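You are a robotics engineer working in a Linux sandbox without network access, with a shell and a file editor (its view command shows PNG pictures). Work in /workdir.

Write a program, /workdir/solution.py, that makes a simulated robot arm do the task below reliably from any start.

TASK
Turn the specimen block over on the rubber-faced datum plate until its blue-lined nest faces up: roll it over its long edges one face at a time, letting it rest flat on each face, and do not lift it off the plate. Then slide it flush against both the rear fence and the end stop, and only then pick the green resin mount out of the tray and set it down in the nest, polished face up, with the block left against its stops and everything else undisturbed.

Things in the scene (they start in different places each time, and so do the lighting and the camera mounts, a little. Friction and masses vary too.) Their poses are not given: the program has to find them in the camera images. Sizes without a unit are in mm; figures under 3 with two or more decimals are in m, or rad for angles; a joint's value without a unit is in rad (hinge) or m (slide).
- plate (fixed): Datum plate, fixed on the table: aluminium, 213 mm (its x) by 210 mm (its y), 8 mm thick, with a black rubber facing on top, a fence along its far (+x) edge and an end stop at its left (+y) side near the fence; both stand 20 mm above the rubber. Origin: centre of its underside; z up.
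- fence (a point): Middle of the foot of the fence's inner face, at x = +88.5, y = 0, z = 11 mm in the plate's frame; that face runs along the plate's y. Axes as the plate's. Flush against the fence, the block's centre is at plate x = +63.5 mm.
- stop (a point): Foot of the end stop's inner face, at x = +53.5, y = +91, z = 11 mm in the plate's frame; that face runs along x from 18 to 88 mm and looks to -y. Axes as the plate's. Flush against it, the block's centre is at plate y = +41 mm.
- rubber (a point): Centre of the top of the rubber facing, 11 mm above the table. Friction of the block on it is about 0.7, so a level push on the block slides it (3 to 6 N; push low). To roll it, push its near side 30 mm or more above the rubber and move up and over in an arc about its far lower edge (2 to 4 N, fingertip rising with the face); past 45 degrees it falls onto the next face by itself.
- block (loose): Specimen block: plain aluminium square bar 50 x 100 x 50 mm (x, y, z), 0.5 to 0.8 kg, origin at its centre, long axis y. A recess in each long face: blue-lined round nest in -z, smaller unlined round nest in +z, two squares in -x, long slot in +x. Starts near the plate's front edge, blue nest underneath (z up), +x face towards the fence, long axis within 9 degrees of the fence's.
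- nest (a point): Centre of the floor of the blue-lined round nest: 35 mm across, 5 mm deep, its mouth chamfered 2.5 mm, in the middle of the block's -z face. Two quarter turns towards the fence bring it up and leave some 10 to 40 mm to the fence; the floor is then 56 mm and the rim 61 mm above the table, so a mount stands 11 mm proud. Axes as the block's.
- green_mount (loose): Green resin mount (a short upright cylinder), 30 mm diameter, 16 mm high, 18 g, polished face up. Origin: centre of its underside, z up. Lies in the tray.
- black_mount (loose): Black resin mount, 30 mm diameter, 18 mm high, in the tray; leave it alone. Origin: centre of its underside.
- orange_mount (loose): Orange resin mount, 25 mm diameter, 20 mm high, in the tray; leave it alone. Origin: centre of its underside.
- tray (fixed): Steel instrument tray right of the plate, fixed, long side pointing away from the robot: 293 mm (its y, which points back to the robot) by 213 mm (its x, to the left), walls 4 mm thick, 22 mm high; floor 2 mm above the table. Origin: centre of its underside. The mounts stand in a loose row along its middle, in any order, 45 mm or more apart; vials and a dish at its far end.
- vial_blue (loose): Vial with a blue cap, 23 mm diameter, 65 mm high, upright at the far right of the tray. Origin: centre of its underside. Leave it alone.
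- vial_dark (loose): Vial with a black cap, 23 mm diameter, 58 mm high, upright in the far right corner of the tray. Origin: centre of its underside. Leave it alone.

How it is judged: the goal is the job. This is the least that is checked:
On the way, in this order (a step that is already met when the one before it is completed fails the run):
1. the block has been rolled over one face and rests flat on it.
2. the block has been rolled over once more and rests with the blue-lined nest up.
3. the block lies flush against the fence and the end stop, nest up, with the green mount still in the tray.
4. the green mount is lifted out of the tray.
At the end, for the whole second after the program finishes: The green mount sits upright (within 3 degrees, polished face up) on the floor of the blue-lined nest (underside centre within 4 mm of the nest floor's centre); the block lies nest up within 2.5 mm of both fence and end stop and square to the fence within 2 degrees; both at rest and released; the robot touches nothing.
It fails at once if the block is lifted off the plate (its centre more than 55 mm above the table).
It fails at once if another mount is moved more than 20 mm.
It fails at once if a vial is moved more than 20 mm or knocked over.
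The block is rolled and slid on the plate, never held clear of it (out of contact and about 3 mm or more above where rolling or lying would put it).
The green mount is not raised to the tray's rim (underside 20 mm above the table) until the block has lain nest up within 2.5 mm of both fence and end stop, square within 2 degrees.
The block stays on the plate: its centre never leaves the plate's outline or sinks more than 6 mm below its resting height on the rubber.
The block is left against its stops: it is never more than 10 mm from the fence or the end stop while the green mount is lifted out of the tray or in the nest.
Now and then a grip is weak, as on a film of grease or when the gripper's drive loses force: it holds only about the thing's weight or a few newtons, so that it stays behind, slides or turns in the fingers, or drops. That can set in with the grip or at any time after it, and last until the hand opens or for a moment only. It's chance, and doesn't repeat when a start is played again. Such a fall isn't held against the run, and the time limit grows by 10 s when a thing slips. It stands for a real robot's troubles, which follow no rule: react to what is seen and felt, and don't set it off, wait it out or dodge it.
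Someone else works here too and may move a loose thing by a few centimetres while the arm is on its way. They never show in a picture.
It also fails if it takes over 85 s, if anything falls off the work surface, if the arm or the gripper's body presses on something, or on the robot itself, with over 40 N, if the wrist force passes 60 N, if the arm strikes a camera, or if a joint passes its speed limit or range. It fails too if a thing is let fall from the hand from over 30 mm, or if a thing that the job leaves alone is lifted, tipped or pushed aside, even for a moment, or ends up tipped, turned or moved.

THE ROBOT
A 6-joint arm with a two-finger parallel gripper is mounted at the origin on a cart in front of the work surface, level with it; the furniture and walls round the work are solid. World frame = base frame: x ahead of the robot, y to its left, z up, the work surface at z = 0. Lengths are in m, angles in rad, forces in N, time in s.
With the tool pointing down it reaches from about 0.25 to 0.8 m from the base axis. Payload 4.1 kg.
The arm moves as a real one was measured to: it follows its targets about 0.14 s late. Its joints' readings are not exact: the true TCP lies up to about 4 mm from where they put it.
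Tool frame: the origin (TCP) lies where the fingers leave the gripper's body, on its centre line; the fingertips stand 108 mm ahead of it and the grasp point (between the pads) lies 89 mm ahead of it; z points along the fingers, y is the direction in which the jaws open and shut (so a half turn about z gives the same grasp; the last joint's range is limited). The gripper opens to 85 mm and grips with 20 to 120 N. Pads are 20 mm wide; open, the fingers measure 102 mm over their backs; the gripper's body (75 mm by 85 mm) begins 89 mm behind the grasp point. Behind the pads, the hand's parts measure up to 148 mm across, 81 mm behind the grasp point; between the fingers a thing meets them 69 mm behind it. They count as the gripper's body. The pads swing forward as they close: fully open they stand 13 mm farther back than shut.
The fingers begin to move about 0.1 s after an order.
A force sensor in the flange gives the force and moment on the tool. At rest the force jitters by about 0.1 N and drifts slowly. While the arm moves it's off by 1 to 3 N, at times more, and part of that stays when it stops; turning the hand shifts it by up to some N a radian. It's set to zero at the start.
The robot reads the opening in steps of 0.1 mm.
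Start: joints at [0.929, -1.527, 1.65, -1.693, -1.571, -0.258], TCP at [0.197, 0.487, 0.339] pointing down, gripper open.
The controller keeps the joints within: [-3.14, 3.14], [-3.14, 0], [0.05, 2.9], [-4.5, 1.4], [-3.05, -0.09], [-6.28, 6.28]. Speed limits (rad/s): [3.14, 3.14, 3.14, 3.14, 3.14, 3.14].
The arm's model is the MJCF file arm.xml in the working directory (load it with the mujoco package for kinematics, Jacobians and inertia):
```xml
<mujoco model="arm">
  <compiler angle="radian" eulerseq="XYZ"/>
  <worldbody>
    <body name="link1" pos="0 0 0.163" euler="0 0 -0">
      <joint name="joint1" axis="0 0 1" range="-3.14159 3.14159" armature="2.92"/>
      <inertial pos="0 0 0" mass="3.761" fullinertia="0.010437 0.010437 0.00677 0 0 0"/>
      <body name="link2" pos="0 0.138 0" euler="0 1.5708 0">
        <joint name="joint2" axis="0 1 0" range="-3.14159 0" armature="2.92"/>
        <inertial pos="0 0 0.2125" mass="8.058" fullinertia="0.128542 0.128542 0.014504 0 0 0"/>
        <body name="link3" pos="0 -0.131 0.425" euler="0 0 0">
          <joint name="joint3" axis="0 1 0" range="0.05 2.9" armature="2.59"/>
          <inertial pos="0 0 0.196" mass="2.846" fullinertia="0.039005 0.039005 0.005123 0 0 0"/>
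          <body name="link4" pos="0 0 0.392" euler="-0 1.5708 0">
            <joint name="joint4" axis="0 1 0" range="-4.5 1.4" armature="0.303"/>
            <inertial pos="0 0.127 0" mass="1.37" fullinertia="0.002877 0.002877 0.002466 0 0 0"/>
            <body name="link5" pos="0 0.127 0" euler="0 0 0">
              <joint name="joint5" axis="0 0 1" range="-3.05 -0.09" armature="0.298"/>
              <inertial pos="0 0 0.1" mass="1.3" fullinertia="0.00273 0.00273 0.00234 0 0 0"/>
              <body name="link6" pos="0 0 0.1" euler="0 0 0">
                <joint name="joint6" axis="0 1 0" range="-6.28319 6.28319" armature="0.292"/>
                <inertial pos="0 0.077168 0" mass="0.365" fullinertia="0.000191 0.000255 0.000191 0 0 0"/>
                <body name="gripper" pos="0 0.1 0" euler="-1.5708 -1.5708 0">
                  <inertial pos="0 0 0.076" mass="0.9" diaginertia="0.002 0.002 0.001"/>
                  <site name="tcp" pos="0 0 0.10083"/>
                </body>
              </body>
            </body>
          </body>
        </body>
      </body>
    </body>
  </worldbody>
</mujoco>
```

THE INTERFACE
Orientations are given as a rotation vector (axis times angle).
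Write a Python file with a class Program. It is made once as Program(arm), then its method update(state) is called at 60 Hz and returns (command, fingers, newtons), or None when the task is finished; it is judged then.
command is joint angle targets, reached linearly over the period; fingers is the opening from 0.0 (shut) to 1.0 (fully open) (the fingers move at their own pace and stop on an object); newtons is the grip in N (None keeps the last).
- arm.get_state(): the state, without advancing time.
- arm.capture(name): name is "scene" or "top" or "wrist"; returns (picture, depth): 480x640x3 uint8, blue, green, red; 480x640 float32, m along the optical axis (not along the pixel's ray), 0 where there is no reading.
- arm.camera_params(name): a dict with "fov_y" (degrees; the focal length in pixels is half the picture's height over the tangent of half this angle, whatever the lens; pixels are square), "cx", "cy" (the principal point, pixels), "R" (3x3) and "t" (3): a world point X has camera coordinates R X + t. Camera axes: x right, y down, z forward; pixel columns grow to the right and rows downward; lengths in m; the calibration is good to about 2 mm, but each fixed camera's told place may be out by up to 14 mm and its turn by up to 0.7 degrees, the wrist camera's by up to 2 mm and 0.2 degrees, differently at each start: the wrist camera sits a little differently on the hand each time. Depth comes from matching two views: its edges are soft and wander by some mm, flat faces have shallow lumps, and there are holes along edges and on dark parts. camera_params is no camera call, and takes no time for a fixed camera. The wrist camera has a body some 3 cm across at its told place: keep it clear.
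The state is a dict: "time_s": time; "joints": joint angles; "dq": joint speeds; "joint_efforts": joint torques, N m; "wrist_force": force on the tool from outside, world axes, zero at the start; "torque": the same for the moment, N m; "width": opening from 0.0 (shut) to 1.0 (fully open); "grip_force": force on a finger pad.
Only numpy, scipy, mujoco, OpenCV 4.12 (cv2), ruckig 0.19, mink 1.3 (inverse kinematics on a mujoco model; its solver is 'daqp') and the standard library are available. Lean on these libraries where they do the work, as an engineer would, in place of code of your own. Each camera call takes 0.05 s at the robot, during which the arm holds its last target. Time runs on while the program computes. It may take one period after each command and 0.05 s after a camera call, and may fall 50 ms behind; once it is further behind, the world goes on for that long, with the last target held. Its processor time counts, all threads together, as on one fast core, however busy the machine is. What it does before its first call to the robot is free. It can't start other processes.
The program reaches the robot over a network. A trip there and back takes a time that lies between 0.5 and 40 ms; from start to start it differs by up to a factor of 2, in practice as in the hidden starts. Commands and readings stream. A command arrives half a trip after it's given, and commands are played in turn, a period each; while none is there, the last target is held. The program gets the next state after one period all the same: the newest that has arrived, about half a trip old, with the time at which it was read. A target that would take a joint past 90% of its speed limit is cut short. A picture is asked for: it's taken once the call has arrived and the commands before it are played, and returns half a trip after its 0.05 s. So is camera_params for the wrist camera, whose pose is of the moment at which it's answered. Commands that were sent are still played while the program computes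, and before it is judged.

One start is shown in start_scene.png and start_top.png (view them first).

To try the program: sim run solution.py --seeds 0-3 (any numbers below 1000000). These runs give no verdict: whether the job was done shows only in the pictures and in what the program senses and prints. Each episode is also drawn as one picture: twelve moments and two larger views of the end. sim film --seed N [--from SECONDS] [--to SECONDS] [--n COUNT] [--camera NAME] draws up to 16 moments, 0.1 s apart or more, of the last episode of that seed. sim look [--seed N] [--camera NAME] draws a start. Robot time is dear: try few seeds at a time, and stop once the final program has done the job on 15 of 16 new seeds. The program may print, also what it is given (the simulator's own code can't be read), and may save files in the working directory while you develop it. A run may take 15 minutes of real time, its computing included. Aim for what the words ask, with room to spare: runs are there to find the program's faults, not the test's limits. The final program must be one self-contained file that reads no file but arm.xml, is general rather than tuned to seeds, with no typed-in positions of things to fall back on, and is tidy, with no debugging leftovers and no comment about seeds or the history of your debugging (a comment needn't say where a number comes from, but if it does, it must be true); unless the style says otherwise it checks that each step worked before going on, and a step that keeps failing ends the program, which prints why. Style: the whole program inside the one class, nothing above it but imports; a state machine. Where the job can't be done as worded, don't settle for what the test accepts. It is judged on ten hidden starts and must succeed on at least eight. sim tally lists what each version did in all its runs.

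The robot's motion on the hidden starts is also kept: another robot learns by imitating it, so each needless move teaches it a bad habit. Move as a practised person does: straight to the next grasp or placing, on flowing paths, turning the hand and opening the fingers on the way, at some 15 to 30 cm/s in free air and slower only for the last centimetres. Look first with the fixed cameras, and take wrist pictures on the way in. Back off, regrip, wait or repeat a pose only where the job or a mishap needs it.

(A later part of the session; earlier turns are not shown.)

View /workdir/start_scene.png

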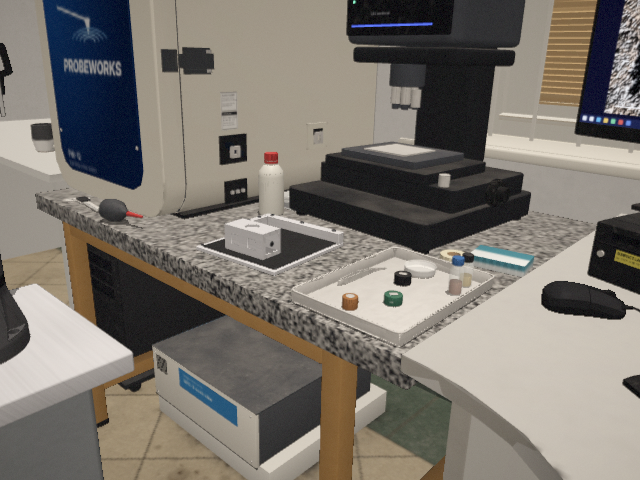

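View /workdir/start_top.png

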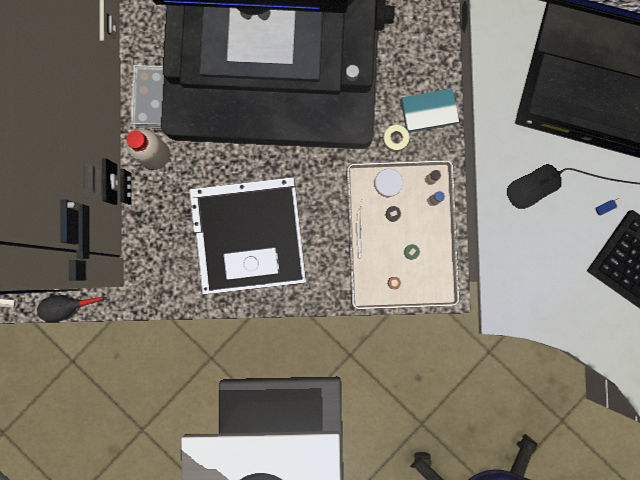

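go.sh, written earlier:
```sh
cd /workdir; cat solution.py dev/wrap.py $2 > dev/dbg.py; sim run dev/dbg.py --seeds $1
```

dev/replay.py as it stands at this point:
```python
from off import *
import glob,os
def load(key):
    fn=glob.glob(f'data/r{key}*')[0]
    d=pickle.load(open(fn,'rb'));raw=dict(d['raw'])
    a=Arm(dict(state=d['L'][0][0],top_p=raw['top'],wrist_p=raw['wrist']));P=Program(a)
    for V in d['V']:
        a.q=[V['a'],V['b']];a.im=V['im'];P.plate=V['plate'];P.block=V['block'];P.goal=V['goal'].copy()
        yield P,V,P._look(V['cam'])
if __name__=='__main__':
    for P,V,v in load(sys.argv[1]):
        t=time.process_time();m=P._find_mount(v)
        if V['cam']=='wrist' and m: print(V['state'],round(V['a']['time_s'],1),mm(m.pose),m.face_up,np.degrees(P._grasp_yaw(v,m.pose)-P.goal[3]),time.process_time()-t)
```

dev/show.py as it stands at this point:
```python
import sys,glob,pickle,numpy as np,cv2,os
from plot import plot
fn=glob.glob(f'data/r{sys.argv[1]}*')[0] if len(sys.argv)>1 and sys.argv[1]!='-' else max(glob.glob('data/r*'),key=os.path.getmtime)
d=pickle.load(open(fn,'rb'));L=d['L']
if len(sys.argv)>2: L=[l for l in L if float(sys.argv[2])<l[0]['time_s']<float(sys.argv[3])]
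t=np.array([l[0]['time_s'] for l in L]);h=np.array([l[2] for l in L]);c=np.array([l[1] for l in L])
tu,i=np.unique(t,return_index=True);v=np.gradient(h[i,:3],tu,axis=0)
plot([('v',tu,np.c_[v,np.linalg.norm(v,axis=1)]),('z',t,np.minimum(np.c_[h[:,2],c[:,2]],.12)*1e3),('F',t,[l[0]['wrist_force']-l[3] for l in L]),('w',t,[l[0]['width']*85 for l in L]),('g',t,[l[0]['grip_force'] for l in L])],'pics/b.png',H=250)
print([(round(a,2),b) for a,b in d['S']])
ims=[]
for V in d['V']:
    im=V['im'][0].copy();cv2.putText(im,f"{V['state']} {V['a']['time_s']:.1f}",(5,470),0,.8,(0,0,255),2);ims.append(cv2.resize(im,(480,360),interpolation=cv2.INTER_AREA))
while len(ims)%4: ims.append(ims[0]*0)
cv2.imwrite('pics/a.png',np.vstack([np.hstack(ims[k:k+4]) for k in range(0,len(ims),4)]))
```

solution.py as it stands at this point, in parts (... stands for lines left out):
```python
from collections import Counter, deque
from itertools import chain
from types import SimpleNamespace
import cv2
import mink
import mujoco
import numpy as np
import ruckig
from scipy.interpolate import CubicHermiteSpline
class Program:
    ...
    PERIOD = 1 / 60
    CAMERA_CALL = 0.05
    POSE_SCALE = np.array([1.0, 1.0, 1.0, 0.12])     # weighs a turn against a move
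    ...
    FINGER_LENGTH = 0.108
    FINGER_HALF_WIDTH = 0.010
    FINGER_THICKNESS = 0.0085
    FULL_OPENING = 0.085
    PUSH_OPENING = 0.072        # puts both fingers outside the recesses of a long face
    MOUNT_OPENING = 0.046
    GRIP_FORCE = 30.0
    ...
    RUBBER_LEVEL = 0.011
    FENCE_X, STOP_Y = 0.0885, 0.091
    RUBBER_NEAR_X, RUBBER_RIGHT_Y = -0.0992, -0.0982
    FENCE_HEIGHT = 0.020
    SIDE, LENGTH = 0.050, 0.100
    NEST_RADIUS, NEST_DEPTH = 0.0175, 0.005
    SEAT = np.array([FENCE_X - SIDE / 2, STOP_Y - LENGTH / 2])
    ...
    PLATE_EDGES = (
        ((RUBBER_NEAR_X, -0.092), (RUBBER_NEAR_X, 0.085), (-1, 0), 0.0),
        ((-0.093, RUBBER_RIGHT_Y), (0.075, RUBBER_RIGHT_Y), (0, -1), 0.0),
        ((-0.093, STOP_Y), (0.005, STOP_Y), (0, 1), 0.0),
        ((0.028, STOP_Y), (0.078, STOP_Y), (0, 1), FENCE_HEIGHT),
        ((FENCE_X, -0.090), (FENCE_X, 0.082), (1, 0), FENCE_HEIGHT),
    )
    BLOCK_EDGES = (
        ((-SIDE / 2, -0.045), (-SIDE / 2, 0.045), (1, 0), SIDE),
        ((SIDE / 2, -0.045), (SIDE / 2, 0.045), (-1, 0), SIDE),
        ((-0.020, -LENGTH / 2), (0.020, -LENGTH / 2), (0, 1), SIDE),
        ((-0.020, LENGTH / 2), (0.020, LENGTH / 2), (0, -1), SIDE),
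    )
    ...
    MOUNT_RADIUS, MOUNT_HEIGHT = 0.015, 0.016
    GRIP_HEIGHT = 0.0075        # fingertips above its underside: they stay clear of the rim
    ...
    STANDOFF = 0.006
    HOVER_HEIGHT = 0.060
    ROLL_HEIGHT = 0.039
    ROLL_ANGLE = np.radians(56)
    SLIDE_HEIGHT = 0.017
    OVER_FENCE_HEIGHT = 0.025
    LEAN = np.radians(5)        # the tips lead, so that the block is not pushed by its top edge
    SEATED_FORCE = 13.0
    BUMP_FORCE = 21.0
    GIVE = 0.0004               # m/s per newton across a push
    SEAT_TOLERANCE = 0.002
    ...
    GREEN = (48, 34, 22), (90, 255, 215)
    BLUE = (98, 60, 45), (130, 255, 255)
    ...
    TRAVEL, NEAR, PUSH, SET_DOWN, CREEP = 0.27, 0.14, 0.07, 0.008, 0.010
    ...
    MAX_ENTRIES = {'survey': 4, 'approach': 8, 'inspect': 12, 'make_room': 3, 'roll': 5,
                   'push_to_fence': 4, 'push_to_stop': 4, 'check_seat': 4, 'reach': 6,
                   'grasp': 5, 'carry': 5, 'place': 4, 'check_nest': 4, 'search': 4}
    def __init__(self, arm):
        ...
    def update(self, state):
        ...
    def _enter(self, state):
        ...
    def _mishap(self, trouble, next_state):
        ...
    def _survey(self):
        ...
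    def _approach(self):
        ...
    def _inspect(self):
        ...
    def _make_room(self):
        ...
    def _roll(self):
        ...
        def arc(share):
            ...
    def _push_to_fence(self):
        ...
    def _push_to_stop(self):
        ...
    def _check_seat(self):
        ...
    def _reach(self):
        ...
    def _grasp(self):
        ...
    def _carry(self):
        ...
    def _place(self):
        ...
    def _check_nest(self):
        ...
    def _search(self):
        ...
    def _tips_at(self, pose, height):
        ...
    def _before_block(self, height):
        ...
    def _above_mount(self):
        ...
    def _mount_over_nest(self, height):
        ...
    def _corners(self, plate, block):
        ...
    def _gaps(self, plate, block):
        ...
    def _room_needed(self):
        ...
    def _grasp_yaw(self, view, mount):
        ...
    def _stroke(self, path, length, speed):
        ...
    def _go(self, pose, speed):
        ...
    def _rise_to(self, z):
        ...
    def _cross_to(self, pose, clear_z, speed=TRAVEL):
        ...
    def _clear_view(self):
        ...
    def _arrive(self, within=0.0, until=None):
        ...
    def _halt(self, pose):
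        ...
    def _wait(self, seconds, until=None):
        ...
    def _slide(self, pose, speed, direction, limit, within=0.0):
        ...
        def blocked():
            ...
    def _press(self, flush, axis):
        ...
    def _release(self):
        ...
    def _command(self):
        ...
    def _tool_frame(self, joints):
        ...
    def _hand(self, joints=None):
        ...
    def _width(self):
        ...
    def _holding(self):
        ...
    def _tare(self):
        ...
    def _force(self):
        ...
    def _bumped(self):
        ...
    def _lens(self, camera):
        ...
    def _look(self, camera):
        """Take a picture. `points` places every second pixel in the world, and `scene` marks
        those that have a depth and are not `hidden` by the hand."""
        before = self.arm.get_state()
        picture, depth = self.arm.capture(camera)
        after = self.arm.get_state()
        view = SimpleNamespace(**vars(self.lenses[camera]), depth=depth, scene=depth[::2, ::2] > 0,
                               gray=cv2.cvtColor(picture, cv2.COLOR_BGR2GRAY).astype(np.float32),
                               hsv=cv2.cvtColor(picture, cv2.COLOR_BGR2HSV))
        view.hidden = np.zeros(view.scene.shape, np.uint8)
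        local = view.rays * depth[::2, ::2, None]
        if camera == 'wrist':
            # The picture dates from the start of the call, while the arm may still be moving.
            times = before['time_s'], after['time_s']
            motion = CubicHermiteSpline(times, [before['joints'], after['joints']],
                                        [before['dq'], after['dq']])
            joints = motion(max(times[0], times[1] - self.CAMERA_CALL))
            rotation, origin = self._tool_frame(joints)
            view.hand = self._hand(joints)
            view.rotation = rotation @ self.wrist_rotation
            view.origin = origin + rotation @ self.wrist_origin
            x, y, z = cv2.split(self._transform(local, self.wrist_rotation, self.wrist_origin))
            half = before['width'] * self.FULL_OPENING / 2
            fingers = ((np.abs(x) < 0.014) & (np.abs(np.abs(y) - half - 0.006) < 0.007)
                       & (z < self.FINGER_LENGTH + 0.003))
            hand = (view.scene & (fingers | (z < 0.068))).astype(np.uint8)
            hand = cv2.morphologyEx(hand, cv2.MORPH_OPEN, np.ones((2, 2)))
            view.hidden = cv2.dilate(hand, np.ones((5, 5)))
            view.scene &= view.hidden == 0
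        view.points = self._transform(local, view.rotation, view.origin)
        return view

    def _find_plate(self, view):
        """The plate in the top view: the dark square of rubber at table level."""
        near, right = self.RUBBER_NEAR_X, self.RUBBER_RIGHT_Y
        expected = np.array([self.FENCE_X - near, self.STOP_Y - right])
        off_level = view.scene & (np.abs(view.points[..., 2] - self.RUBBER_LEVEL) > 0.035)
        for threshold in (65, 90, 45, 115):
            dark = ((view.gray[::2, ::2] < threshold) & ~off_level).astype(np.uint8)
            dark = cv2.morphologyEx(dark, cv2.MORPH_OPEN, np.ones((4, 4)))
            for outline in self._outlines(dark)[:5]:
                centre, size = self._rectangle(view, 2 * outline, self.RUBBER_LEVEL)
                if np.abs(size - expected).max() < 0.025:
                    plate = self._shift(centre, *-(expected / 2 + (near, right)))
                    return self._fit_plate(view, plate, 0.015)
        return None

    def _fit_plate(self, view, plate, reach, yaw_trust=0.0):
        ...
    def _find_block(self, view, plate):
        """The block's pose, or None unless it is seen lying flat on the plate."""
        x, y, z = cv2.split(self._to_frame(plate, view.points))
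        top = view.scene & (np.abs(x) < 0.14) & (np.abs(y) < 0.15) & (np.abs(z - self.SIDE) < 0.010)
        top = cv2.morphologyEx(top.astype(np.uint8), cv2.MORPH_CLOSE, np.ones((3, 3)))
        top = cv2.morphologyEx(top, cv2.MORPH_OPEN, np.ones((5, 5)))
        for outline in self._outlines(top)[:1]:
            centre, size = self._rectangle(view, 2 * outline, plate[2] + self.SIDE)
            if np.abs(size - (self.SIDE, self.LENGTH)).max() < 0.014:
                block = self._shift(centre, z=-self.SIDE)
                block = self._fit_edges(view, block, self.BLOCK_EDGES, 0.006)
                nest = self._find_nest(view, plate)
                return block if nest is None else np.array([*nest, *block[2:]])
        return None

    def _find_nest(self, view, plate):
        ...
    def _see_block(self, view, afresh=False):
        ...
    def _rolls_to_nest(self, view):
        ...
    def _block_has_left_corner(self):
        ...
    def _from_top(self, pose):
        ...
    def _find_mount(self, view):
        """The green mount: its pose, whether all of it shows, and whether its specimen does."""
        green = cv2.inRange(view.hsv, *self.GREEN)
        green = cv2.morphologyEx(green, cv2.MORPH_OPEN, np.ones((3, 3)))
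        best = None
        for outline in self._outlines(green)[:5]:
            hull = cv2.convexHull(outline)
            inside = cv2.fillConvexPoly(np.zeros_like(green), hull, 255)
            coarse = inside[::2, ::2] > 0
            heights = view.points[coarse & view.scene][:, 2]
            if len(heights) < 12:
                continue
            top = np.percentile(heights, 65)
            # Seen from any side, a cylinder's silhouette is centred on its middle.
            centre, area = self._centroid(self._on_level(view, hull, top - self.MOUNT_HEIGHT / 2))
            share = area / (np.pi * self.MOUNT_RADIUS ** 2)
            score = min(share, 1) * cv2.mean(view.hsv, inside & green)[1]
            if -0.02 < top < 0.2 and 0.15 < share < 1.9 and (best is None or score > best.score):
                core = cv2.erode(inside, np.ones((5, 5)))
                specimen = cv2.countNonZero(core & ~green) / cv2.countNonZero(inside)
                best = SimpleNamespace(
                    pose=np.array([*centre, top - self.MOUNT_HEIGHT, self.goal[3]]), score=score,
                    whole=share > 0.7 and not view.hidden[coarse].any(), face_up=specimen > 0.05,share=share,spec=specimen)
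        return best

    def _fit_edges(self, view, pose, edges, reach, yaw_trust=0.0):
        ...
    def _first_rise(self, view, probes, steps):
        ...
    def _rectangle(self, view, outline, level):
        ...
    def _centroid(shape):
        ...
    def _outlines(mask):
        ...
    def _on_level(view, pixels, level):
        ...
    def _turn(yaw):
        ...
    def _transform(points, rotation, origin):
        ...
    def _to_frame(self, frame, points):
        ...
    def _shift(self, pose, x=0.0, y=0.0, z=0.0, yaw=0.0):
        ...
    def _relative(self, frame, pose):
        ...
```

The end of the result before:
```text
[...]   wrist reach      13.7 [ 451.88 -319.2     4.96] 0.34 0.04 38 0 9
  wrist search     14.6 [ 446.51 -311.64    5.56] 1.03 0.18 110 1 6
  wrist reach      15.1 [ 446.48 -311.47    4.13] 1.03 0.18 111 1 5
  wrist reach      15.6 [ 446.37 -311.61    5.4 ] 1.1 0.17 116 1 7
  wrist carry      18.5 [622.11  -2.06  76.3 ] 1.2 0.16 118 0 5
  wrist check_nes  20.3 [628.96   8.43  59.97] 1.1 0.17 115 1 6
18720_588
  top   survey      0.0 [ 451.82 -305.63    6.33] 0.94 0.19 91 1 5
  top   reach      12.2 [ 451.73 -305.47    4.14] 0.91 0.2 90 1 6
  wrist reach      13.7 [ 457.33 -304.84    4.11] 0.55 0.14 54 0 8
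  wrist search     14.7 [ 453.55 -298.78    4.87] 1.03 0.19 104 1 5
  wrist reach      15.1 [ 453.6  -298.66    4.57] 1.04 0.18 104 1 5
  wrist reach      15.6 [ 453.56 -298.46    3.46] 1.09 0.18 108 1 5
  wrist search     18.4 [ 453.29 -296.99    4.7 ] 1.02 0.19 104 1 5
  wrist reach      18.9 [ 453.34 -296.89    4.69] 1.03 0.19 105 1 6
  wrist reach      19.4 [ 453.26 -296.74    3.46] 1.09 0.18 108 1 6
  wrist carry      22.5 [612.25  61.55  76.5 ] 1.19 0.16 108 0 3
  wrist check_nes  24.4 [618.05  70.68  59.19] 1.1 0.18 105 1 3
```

```bash
cd /workdir; python - <<'E'
s=open('solution.py').read()
def rep(a,b):
    global s
    assert s.count(a)==1,(a,s.count(a)); s=s.replace(a,b)
rep("""                best = SimpleNamespace(
                    pose=np.array([*centre, top - self.MOUNT_HEIGHT, self.goal[3]]), score=score,
                    whole=share > 0.7 and not view.hidden[coarse].any(), face_up=specimen > 0.05,share=share,spec=specimen)
""","""                pose = np.array([*centre, top - self.MOUNT_HEIGHT, self.goal[3]])
                whole = share > (1.0 if view.hidden[coarse].any() else 0.7)
                best = SimpleNamespace(pose=pose, score=score, whole=whole, face_up=specimen > 0.05)
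""")
rep("np.ones((4, 4))","np.ones((5, 5))")
rep("""            hand = cv2.morphologyEx(hand, cv2.MORPH_OPEN, np.ones((2, 2)))
            view.hidden = cv2.dilate(hand, np.ones((5, 5)))
""","""            view.hidden = cv2.dilate(cv2.medianBlur(hand, 3), np.ones((5, 5)))
""")
open('solution.py','w').write(s)
E
cat > dev/fault.py <<'E'

_B2=Program
class Program(_B2):
    def __init__(s,arm):
        super().__init__(arm); s.k=int(arm.camera_params('top')['t'][2]*1e6)%1000; s.faked=0; s.dropped=None
        s.k={}.get(0,s.k)
    def _room_needed(s):
        n=s.entries['make_room']
        if s.k%2==0 and n==0 and s.rolls_left==1: return np.array([-0.012,0.])
        if s.k%2==1 and n==0 and s.rolls_left==2: return np.array([0.,-0.015])
        return super()._room_needed()
    def update(s,st):
        r=super().update(st)
        if r is None: return r
        lim=[.22,.13,.045][s.k%3]
        if s.state=='carry' and s.dropped is None and np.linalg.norm((s._hand()-s.block)[:2])<lim+.03: s.dropped=st['time_s']; print('DROP',s.k,lim)
        if s.dropped and st['time_s']<s.dropped+.12: return r[0],.42,r[2]
        return r
E
sh dev/go.sh 9-12 dev/fault.py
```

```text
seed 9: stopped at 6.12 s: the force at the wrist passed 60 N (6.12 s)
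  peaks (forces smoothed over 0.04 s; joint_speed as a share of its limit): {'wrist_N': 64.61, 'joint_speed': 0.25}
  printed:
    2.98 roll block [-58.6, 13.2, -0.0, 6.7] plate [573.9, -36.9, 14.7, 3.9] rolls 2 gaps [128.1  31. ]
    5.1 s, inspect: the block lies too near an edge of the plate
    5.12 make_room block [-10.2, 18.9, -0.0, 6.6] plate [574.4, -36.6, 14.6, 3.9] rolls 1 gaps [79.7 25.3]
    6.1 s, make_room: the fingers came down on something
seed 10: stopped at 4.12 s: the force at the wrist passed 60 N (4.12 s)
  peaks (forces smoothed over 0.04 s; joint_speed as a share of its limit): {'wrist_N': 68.65, 'joint_speed': 0.27}
  printed:
    3.0 s, inspect: the block lies too near an edge of the plate
    3.01 make_room block [-62.2, -18.1, -0.0, 5.4] plate [575.1, -41.2, 12.5, -4.7] rolls 2 gaps [130.5  61.7]
    4.1 s, make_room: the fingers came down on something
seed 11: stopped at 6.00 s: the force at the wrist passed 60 N (6.0 s)
  peaks (forces smoothed over 0.04 s; joint_speed as a share of its limit): {'wrist_N': 63.99, 'joint_speed': 0.27}
  printed:
    2.92 roll block [-68.4, 13.7, -0.0, -5.9] plate [551.5, -19.0, 11.8, -6.7] rolls 2 gaps [137.2  30.1]
    5.0 s, inspect: the block lies too near an edge of the plate
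    5.05 make_room block [-19.3, 8.7, -0.0, -6.1] plate [550.0, -18.8, 11.9, -6.6] rolls 1 gaps [88.3 35.3]
    6.0 s, make_room: the fingers came down on something
seed 12: stopped at 3.94 s: the force at the wrist passed 60 N (3.94 s)
  peaks (forces smoothed over 0.04 s; joint_speed as a share of its limit): {'wrist_N': 71.06, 'joint_speed': 0.24}
  printed:
    2.8 s, inspect: the block lies too near an edge of the plate
    2.78 make_room block [-65.2, -14.3, -0.0, -6.2] plate [556.1, 20.5, 14.9, -4.4] rolls 2 gaps [134.2  58.3]
    3.9 s, make_room: the fingers came down on something
seed 9 drawn, picture: /workdir/pics/film_22_9.png
seed 10 drawn, picture: /workdir/pics/film_22_10.png
seed 11 drawn, picture: /workdir/pics/film_22_11.png
seed 12 drawn, picture: /workdir/pics/film_22_12.png
4 run
```

```bash
cd /workdir; sed -i "s/n=s.entries\['make_room'\]/n=s.entries['make_room']-(s.state=='make_room')/" dev/fault.py; sh dev/go.sh 9-12 dev/fault.py
```

```text
seed 9: ran (28.59 s, 0.08 s of it while the program computed)
  peaks (forces smoothed over 0.04 s; joint_speed as a share of its limit): {'wrist_N': 21.13, 'joint_speed': 0.42}
  printed:
    2.98 roll block [-58.6, 13.2, -0.0, 6.7] plate [573.9, -36.9, 14.7, 3.9] rolls 2 gaps [128.1  31. ]
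    5.1 s, inspect: the block lies too near an edge of the plate
    5.12 make_room block [-10.2, 18.9, -0.0, 6.6] plate [574.4, -36.6, 14.6, 3.9] rolls 1 gaps [79.7 25.3]
    8.50 roll block [-19.8, 19.2, -0.0, 0.2] plate [574.3, -36.6, 14.4, 3.8] rolls 1 gaps [83.5 21.9]
    10.63 push_to_fence block [29.2, 19.4, -0.0, 0.3] plate [574.7, -36.6, 14.2, 3.7] rolls 0 gaps [34.6 21.7]
    12.47 push_to_stop hand [-35.5, -0.0, 8.9, -0.0]
    15.05 check_seat hand [-2.9, -57.2, 25.1, -0.1]
    15.65 reach block [62.9, 41.9, -0.0, 0.1] plate [574.2, -37.2, 14.1, 3.8] rolls 0 gaps [ 0.7 -0.9]
    17.85 grasp mount [508.6, -316.9, 4.9, 3.7]
    18.82 carry w 0.0266 g 30.0
    DROP 630 0.22
    20.1 s, carry: the mount slipped from the fingers
    20.75 reach block [62.9, 41.9, -0.0, 0.1] plate [574.2, -37.2, 14.1, 3.8] rolls 0 gaps [ 0.7 -0.9]
    22.65 grasp mount [571.6, -159.7, 3.5, -86.2]
    23.61 carry w 0.0266 g 30.0
    25.32 place held [-0.8, 0.6, -8.2, 4.7]
    26.38 check_nest hand [0.8, -0.6, 53.5, -0.0]
    27.14 done mount in block [0.0, 0.1, 45.6, 0.1] {'score': 69.05282738095238, 'whole': True, 'face_up': True}
    Done: the green mount is in the nest and the block is against its stops.
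    log 19234_861
seed 10: ran (24.74 s, 0.1 s of it while the program computed)
  peaks (forces smoothed over 0.04 s; joint_speed as a share of its limit): {'wrist_N': 19.1, 'joint_speed': 0.27}
  printed:
    3.0 s, inspect: the block lies too near an edge of the plate
    3.01 make_room block [-62.2, -18.1, -0.0, 5.4] plate [575.1, -41.2, 12.5, -4.7] rolls 2 gaps [130.5  61.7]
    6.42 roll block [-61.0, -28.5, -0.0, 2.8] plate [574.9, -41.6, 12.4, -4.5] rolls 2 gaps [127.   70.8]
    8.56 roll block [-12.8, -26.1, -0.0, 2.8] plate [575.6, -41.4, 12.5, -4.6] rolls 1 gaps [78.8 68.4]
    10.69 push_to_fence block [36.2, -23.7, -0.0, 2.8] plate [575.6, -41.5, 12.3, -4.6] rolls 0 gaps [29.8 66. ]
    12.57 push_to_stop hand [-33.9, 0.0, 8.8, -0.0]
    15.50 check_seat hand [-2.9, -59.6, 25.1, -0.1]
    16.10 reach block [63.4, 41.3, -0.0, -0.1] plate [575.4, -41.8, 13.5, -4.6] rolls 0 gaps [ 0.2 -0.3]
    17.67 grasp mount [578.8, -293.2, 3.5, -4.7]
    18.62 carry w 0.0268 g 30.5
    DROP 75 0.22
    19.7 s, carry: the mount slipped from the fingers
    20.35 reach block [63.4, 41.3, -0.0, -0.1] plate [575.4, -41.8, 13.5, -4.6] rolls 0 gaps [ 0.2 -0.3]
    20.6 s, reach: the green mount does not lie polished face up
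    21.43 reach block [63.4, 41.3, -0.0, -0.1] plate [575.4, -41.8, 13.5, -4.6] rolls 0 gaps [ 0.2 -0.3]
    21.4 s, reach: the green mount does not lie polished face up
    22.32 reach block [63.4, 41.3, -0.0, -0.1] plate [575.4, -41.8, 13.5, -4.6] rolls 0 gaps [ 0.2 -0.3]
    22.3 s, reach: the green mount does not lie polished face up
    23.22 reach block [63.4, 41.3, -0.0, -0.1] plate [575.4, -41.8, 13.5, -4.6] rolls 0 gaps [ 0.2 -0.3]
    23.2 s, reach: the green mount does not lie polished face up
    Giving up at "search": the green mount does not lie polished face up.
    log 19187_864
seed 11: ran (26.65 s, 0.07 s of it while the program computed)
  peaks (forces smoothed over 0.04 s; joint_speed as a share of its limit): {'wrist_N': 22.07, 'joint_speed': 0.27}
  printed:
    2.92 roll block [-68.4, 13.7, -0.0, -5.9] plate [551.5, -19.0, 11.8, -6.7] rolls 2 gaps [137.2  30.1]
    5.0 s, inspect: the block lies too near an edge of the plate
    5.05 make_room block [-19.3, 8.7, -0.0, -6.1] plate [550.0, -18.8, 11.9, -6.6] rolls 1 gaps [88.3 35.3]
    8.43 roll block [-32.4, 8.5, -0.0, -0.3] plate [549.4, -18.8, 11.8, -6.6] rolls 1 gaps [96.2 32.6]
    10.56 push_to_fence block [18.8, 8.4, -0.0, -0.3] plate [550.0, -18.9, 11.8, -6.6] rolls 0 gaps [45.  32.7]
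    12.78 push_to_stop hand [-33.0, 0.0, 8.9, 0.0]
    15.50 check_seat hand [-2.9, -57.0, 25.0, -0.1]
    16.10 reach block [62.5, 42.7, -0.0, 0.1] plate [550.1, -19.1, 11.7, -6.7] rolls 0 gaps [ 1.1 -1.6]
    17.83 grasp mount [525.6, -305.1, 3.7, -6.7]
    18.79 carry w 0.0268 g 30.3
    DROP 260 0.045
    20.6 s, carry: the mount slipped from the fingers
    21.32 reach block [62.5, 42.7, -0.0, 0.1] plate [550.1, -19.1, 11.7, -6.7] rolls 0 gaps [ 1.1 -1.6]
    22.28 grasp mount [613.5, 7.1, 60.6, -6.6]
    23.23 carry w 0.0275 g 29.1
    23.72 place held [-1.1, 0.4, -7.8, 0.0]
    24.46 check_nest hand [1.0, -0.4, 56.3, -0.0]
    25.21 done mount in block [-0.1, -1.3, 45.6, -0.0] {'score': 108.45716244002742, 'whole': True, 'face_up': True}
    Done: the green mount is in the nest and the block is against its stops.
    log 19214_862
seed 12: ran (28.73 s, 0.06 s of it while the program computed)
  peaks (forces smoothed over 0.04 s; joint_speed as a share of its limit): {'wrist_N': 20.9, 'joint_speed': 0.38}
  printed:
    2.8 s, inspect: the block lies too near an edge of the plate
    2.78 make_room block [-65.2, -14.3, -0.0, -6.2] plate [556.1, 20.5, 14.9, -4.4] rolls 2 gaps [134.2  58.3]
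    6.20 roll block [-66.0, -26.3, -0.0, -3.4] plate [556.1, 20.5, 14.8, -4.3] rolls 2 gaps [132.5  68.8]
    8.33 roll block [-17.2, -29.1, -0.0, -3.5] plate [556.3, 20.3, 14.9, -4.3] rolls 1 gaps [83.8 71.7]
    10.47 push_to_fence block [31.7, -32.0, -0.0, -3.4] plate [556.4, 20.2, 14.7, -4.3] rolls 0 gaps [34.9 74.6]
    12.23 push_to_stop hand [-35.8, 0.0, 8.9, -0.0]
    15.43 check_seat hand [-2.9, -58.3, 25.0, -0.1]
    16.03 reach block [63.2, 41.5, -0.0, -0.2] plate [556.0, 20.3, 14.8, -4.3] rolls 0 gaps [ 0.4 -0.4]
    17.98 grasp mount [465.3, -298.7, 5.3, -4.3]
    18.96 carry w 0.0266 g 29.7
    DROP 231 0.22
    20.4 s, carry: the mount slipped from the fingers
    21.04 reach block [63.2, 41.5, -0.0, -0.2] plate [556.0, 20.3, 14.8, -4.3] rolls 0 gaps [ 0.4 -0.4]
    22.80 grasp mount [550.6, -110.0, 3.5, -84.4]
    23.77 carry w 0.0266 g 29.8
    25.44 place held [-0.1, 1.7, -7.9, 4.4]
    26.51 check_nest hand [0.1, -1.7, 53.0, -0.0]
    27.31 done mount in block [0.5, 0.4, 45.4, 0.1] {'score': 110.51944444444445, 'whole': True, 'face_up': True}
    Done: the green mount is in the nest and the block is against its stops.
    log 19208_865
seed 9 drawn, picture: /workdir/pics/film_26_9.png
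seed 10 drawn, picture: /workdir/pics/film_26_10.png
seed 11 drawn, picture: /workdir/pics/film_26_11.png
seed 12 drawn, picture: /workdir/pics/film_26_12.png
4 run
```

```bash
cd /workdir; cat > dev/tail.py <<'E'
import sys,glob,pickle,numpy as np,cv2
rows=[]
for a in sys.argv[1:]:
    key,t=a.split(':');d=pickle.load(open(glob.glob(f'data/r{key}*')[0],'rb'));ims=[]
    for V in d['V']:
        if V['a']['time_s']>float(t) and V['cam']=='wrist':
            im=V['im'][0][80:400,140:520].copy();cv2.putText(im,f"{V['state']} {V['a']['time_s']:.1f}",(5,310),0,.6,(0,0,255),2);ims.append(im)
    rows.append(np.hstack((ims+[ims[0]*0]*5)[:5]))
cv2.imwrite('pics/a.png',np.vstack(rows))
E
python dev/tail.py 19234:20 19187:20 19214:21 19208:20.5; python dev/show.py 19214 16 26 >/dev/null; cp pics/b.png pics/c.png;  python dev/tail.py 19234:20 19187:20 19214:21 19208:20.5
```

View /workdir/pics/a.png

View /workdir/pics/c.png

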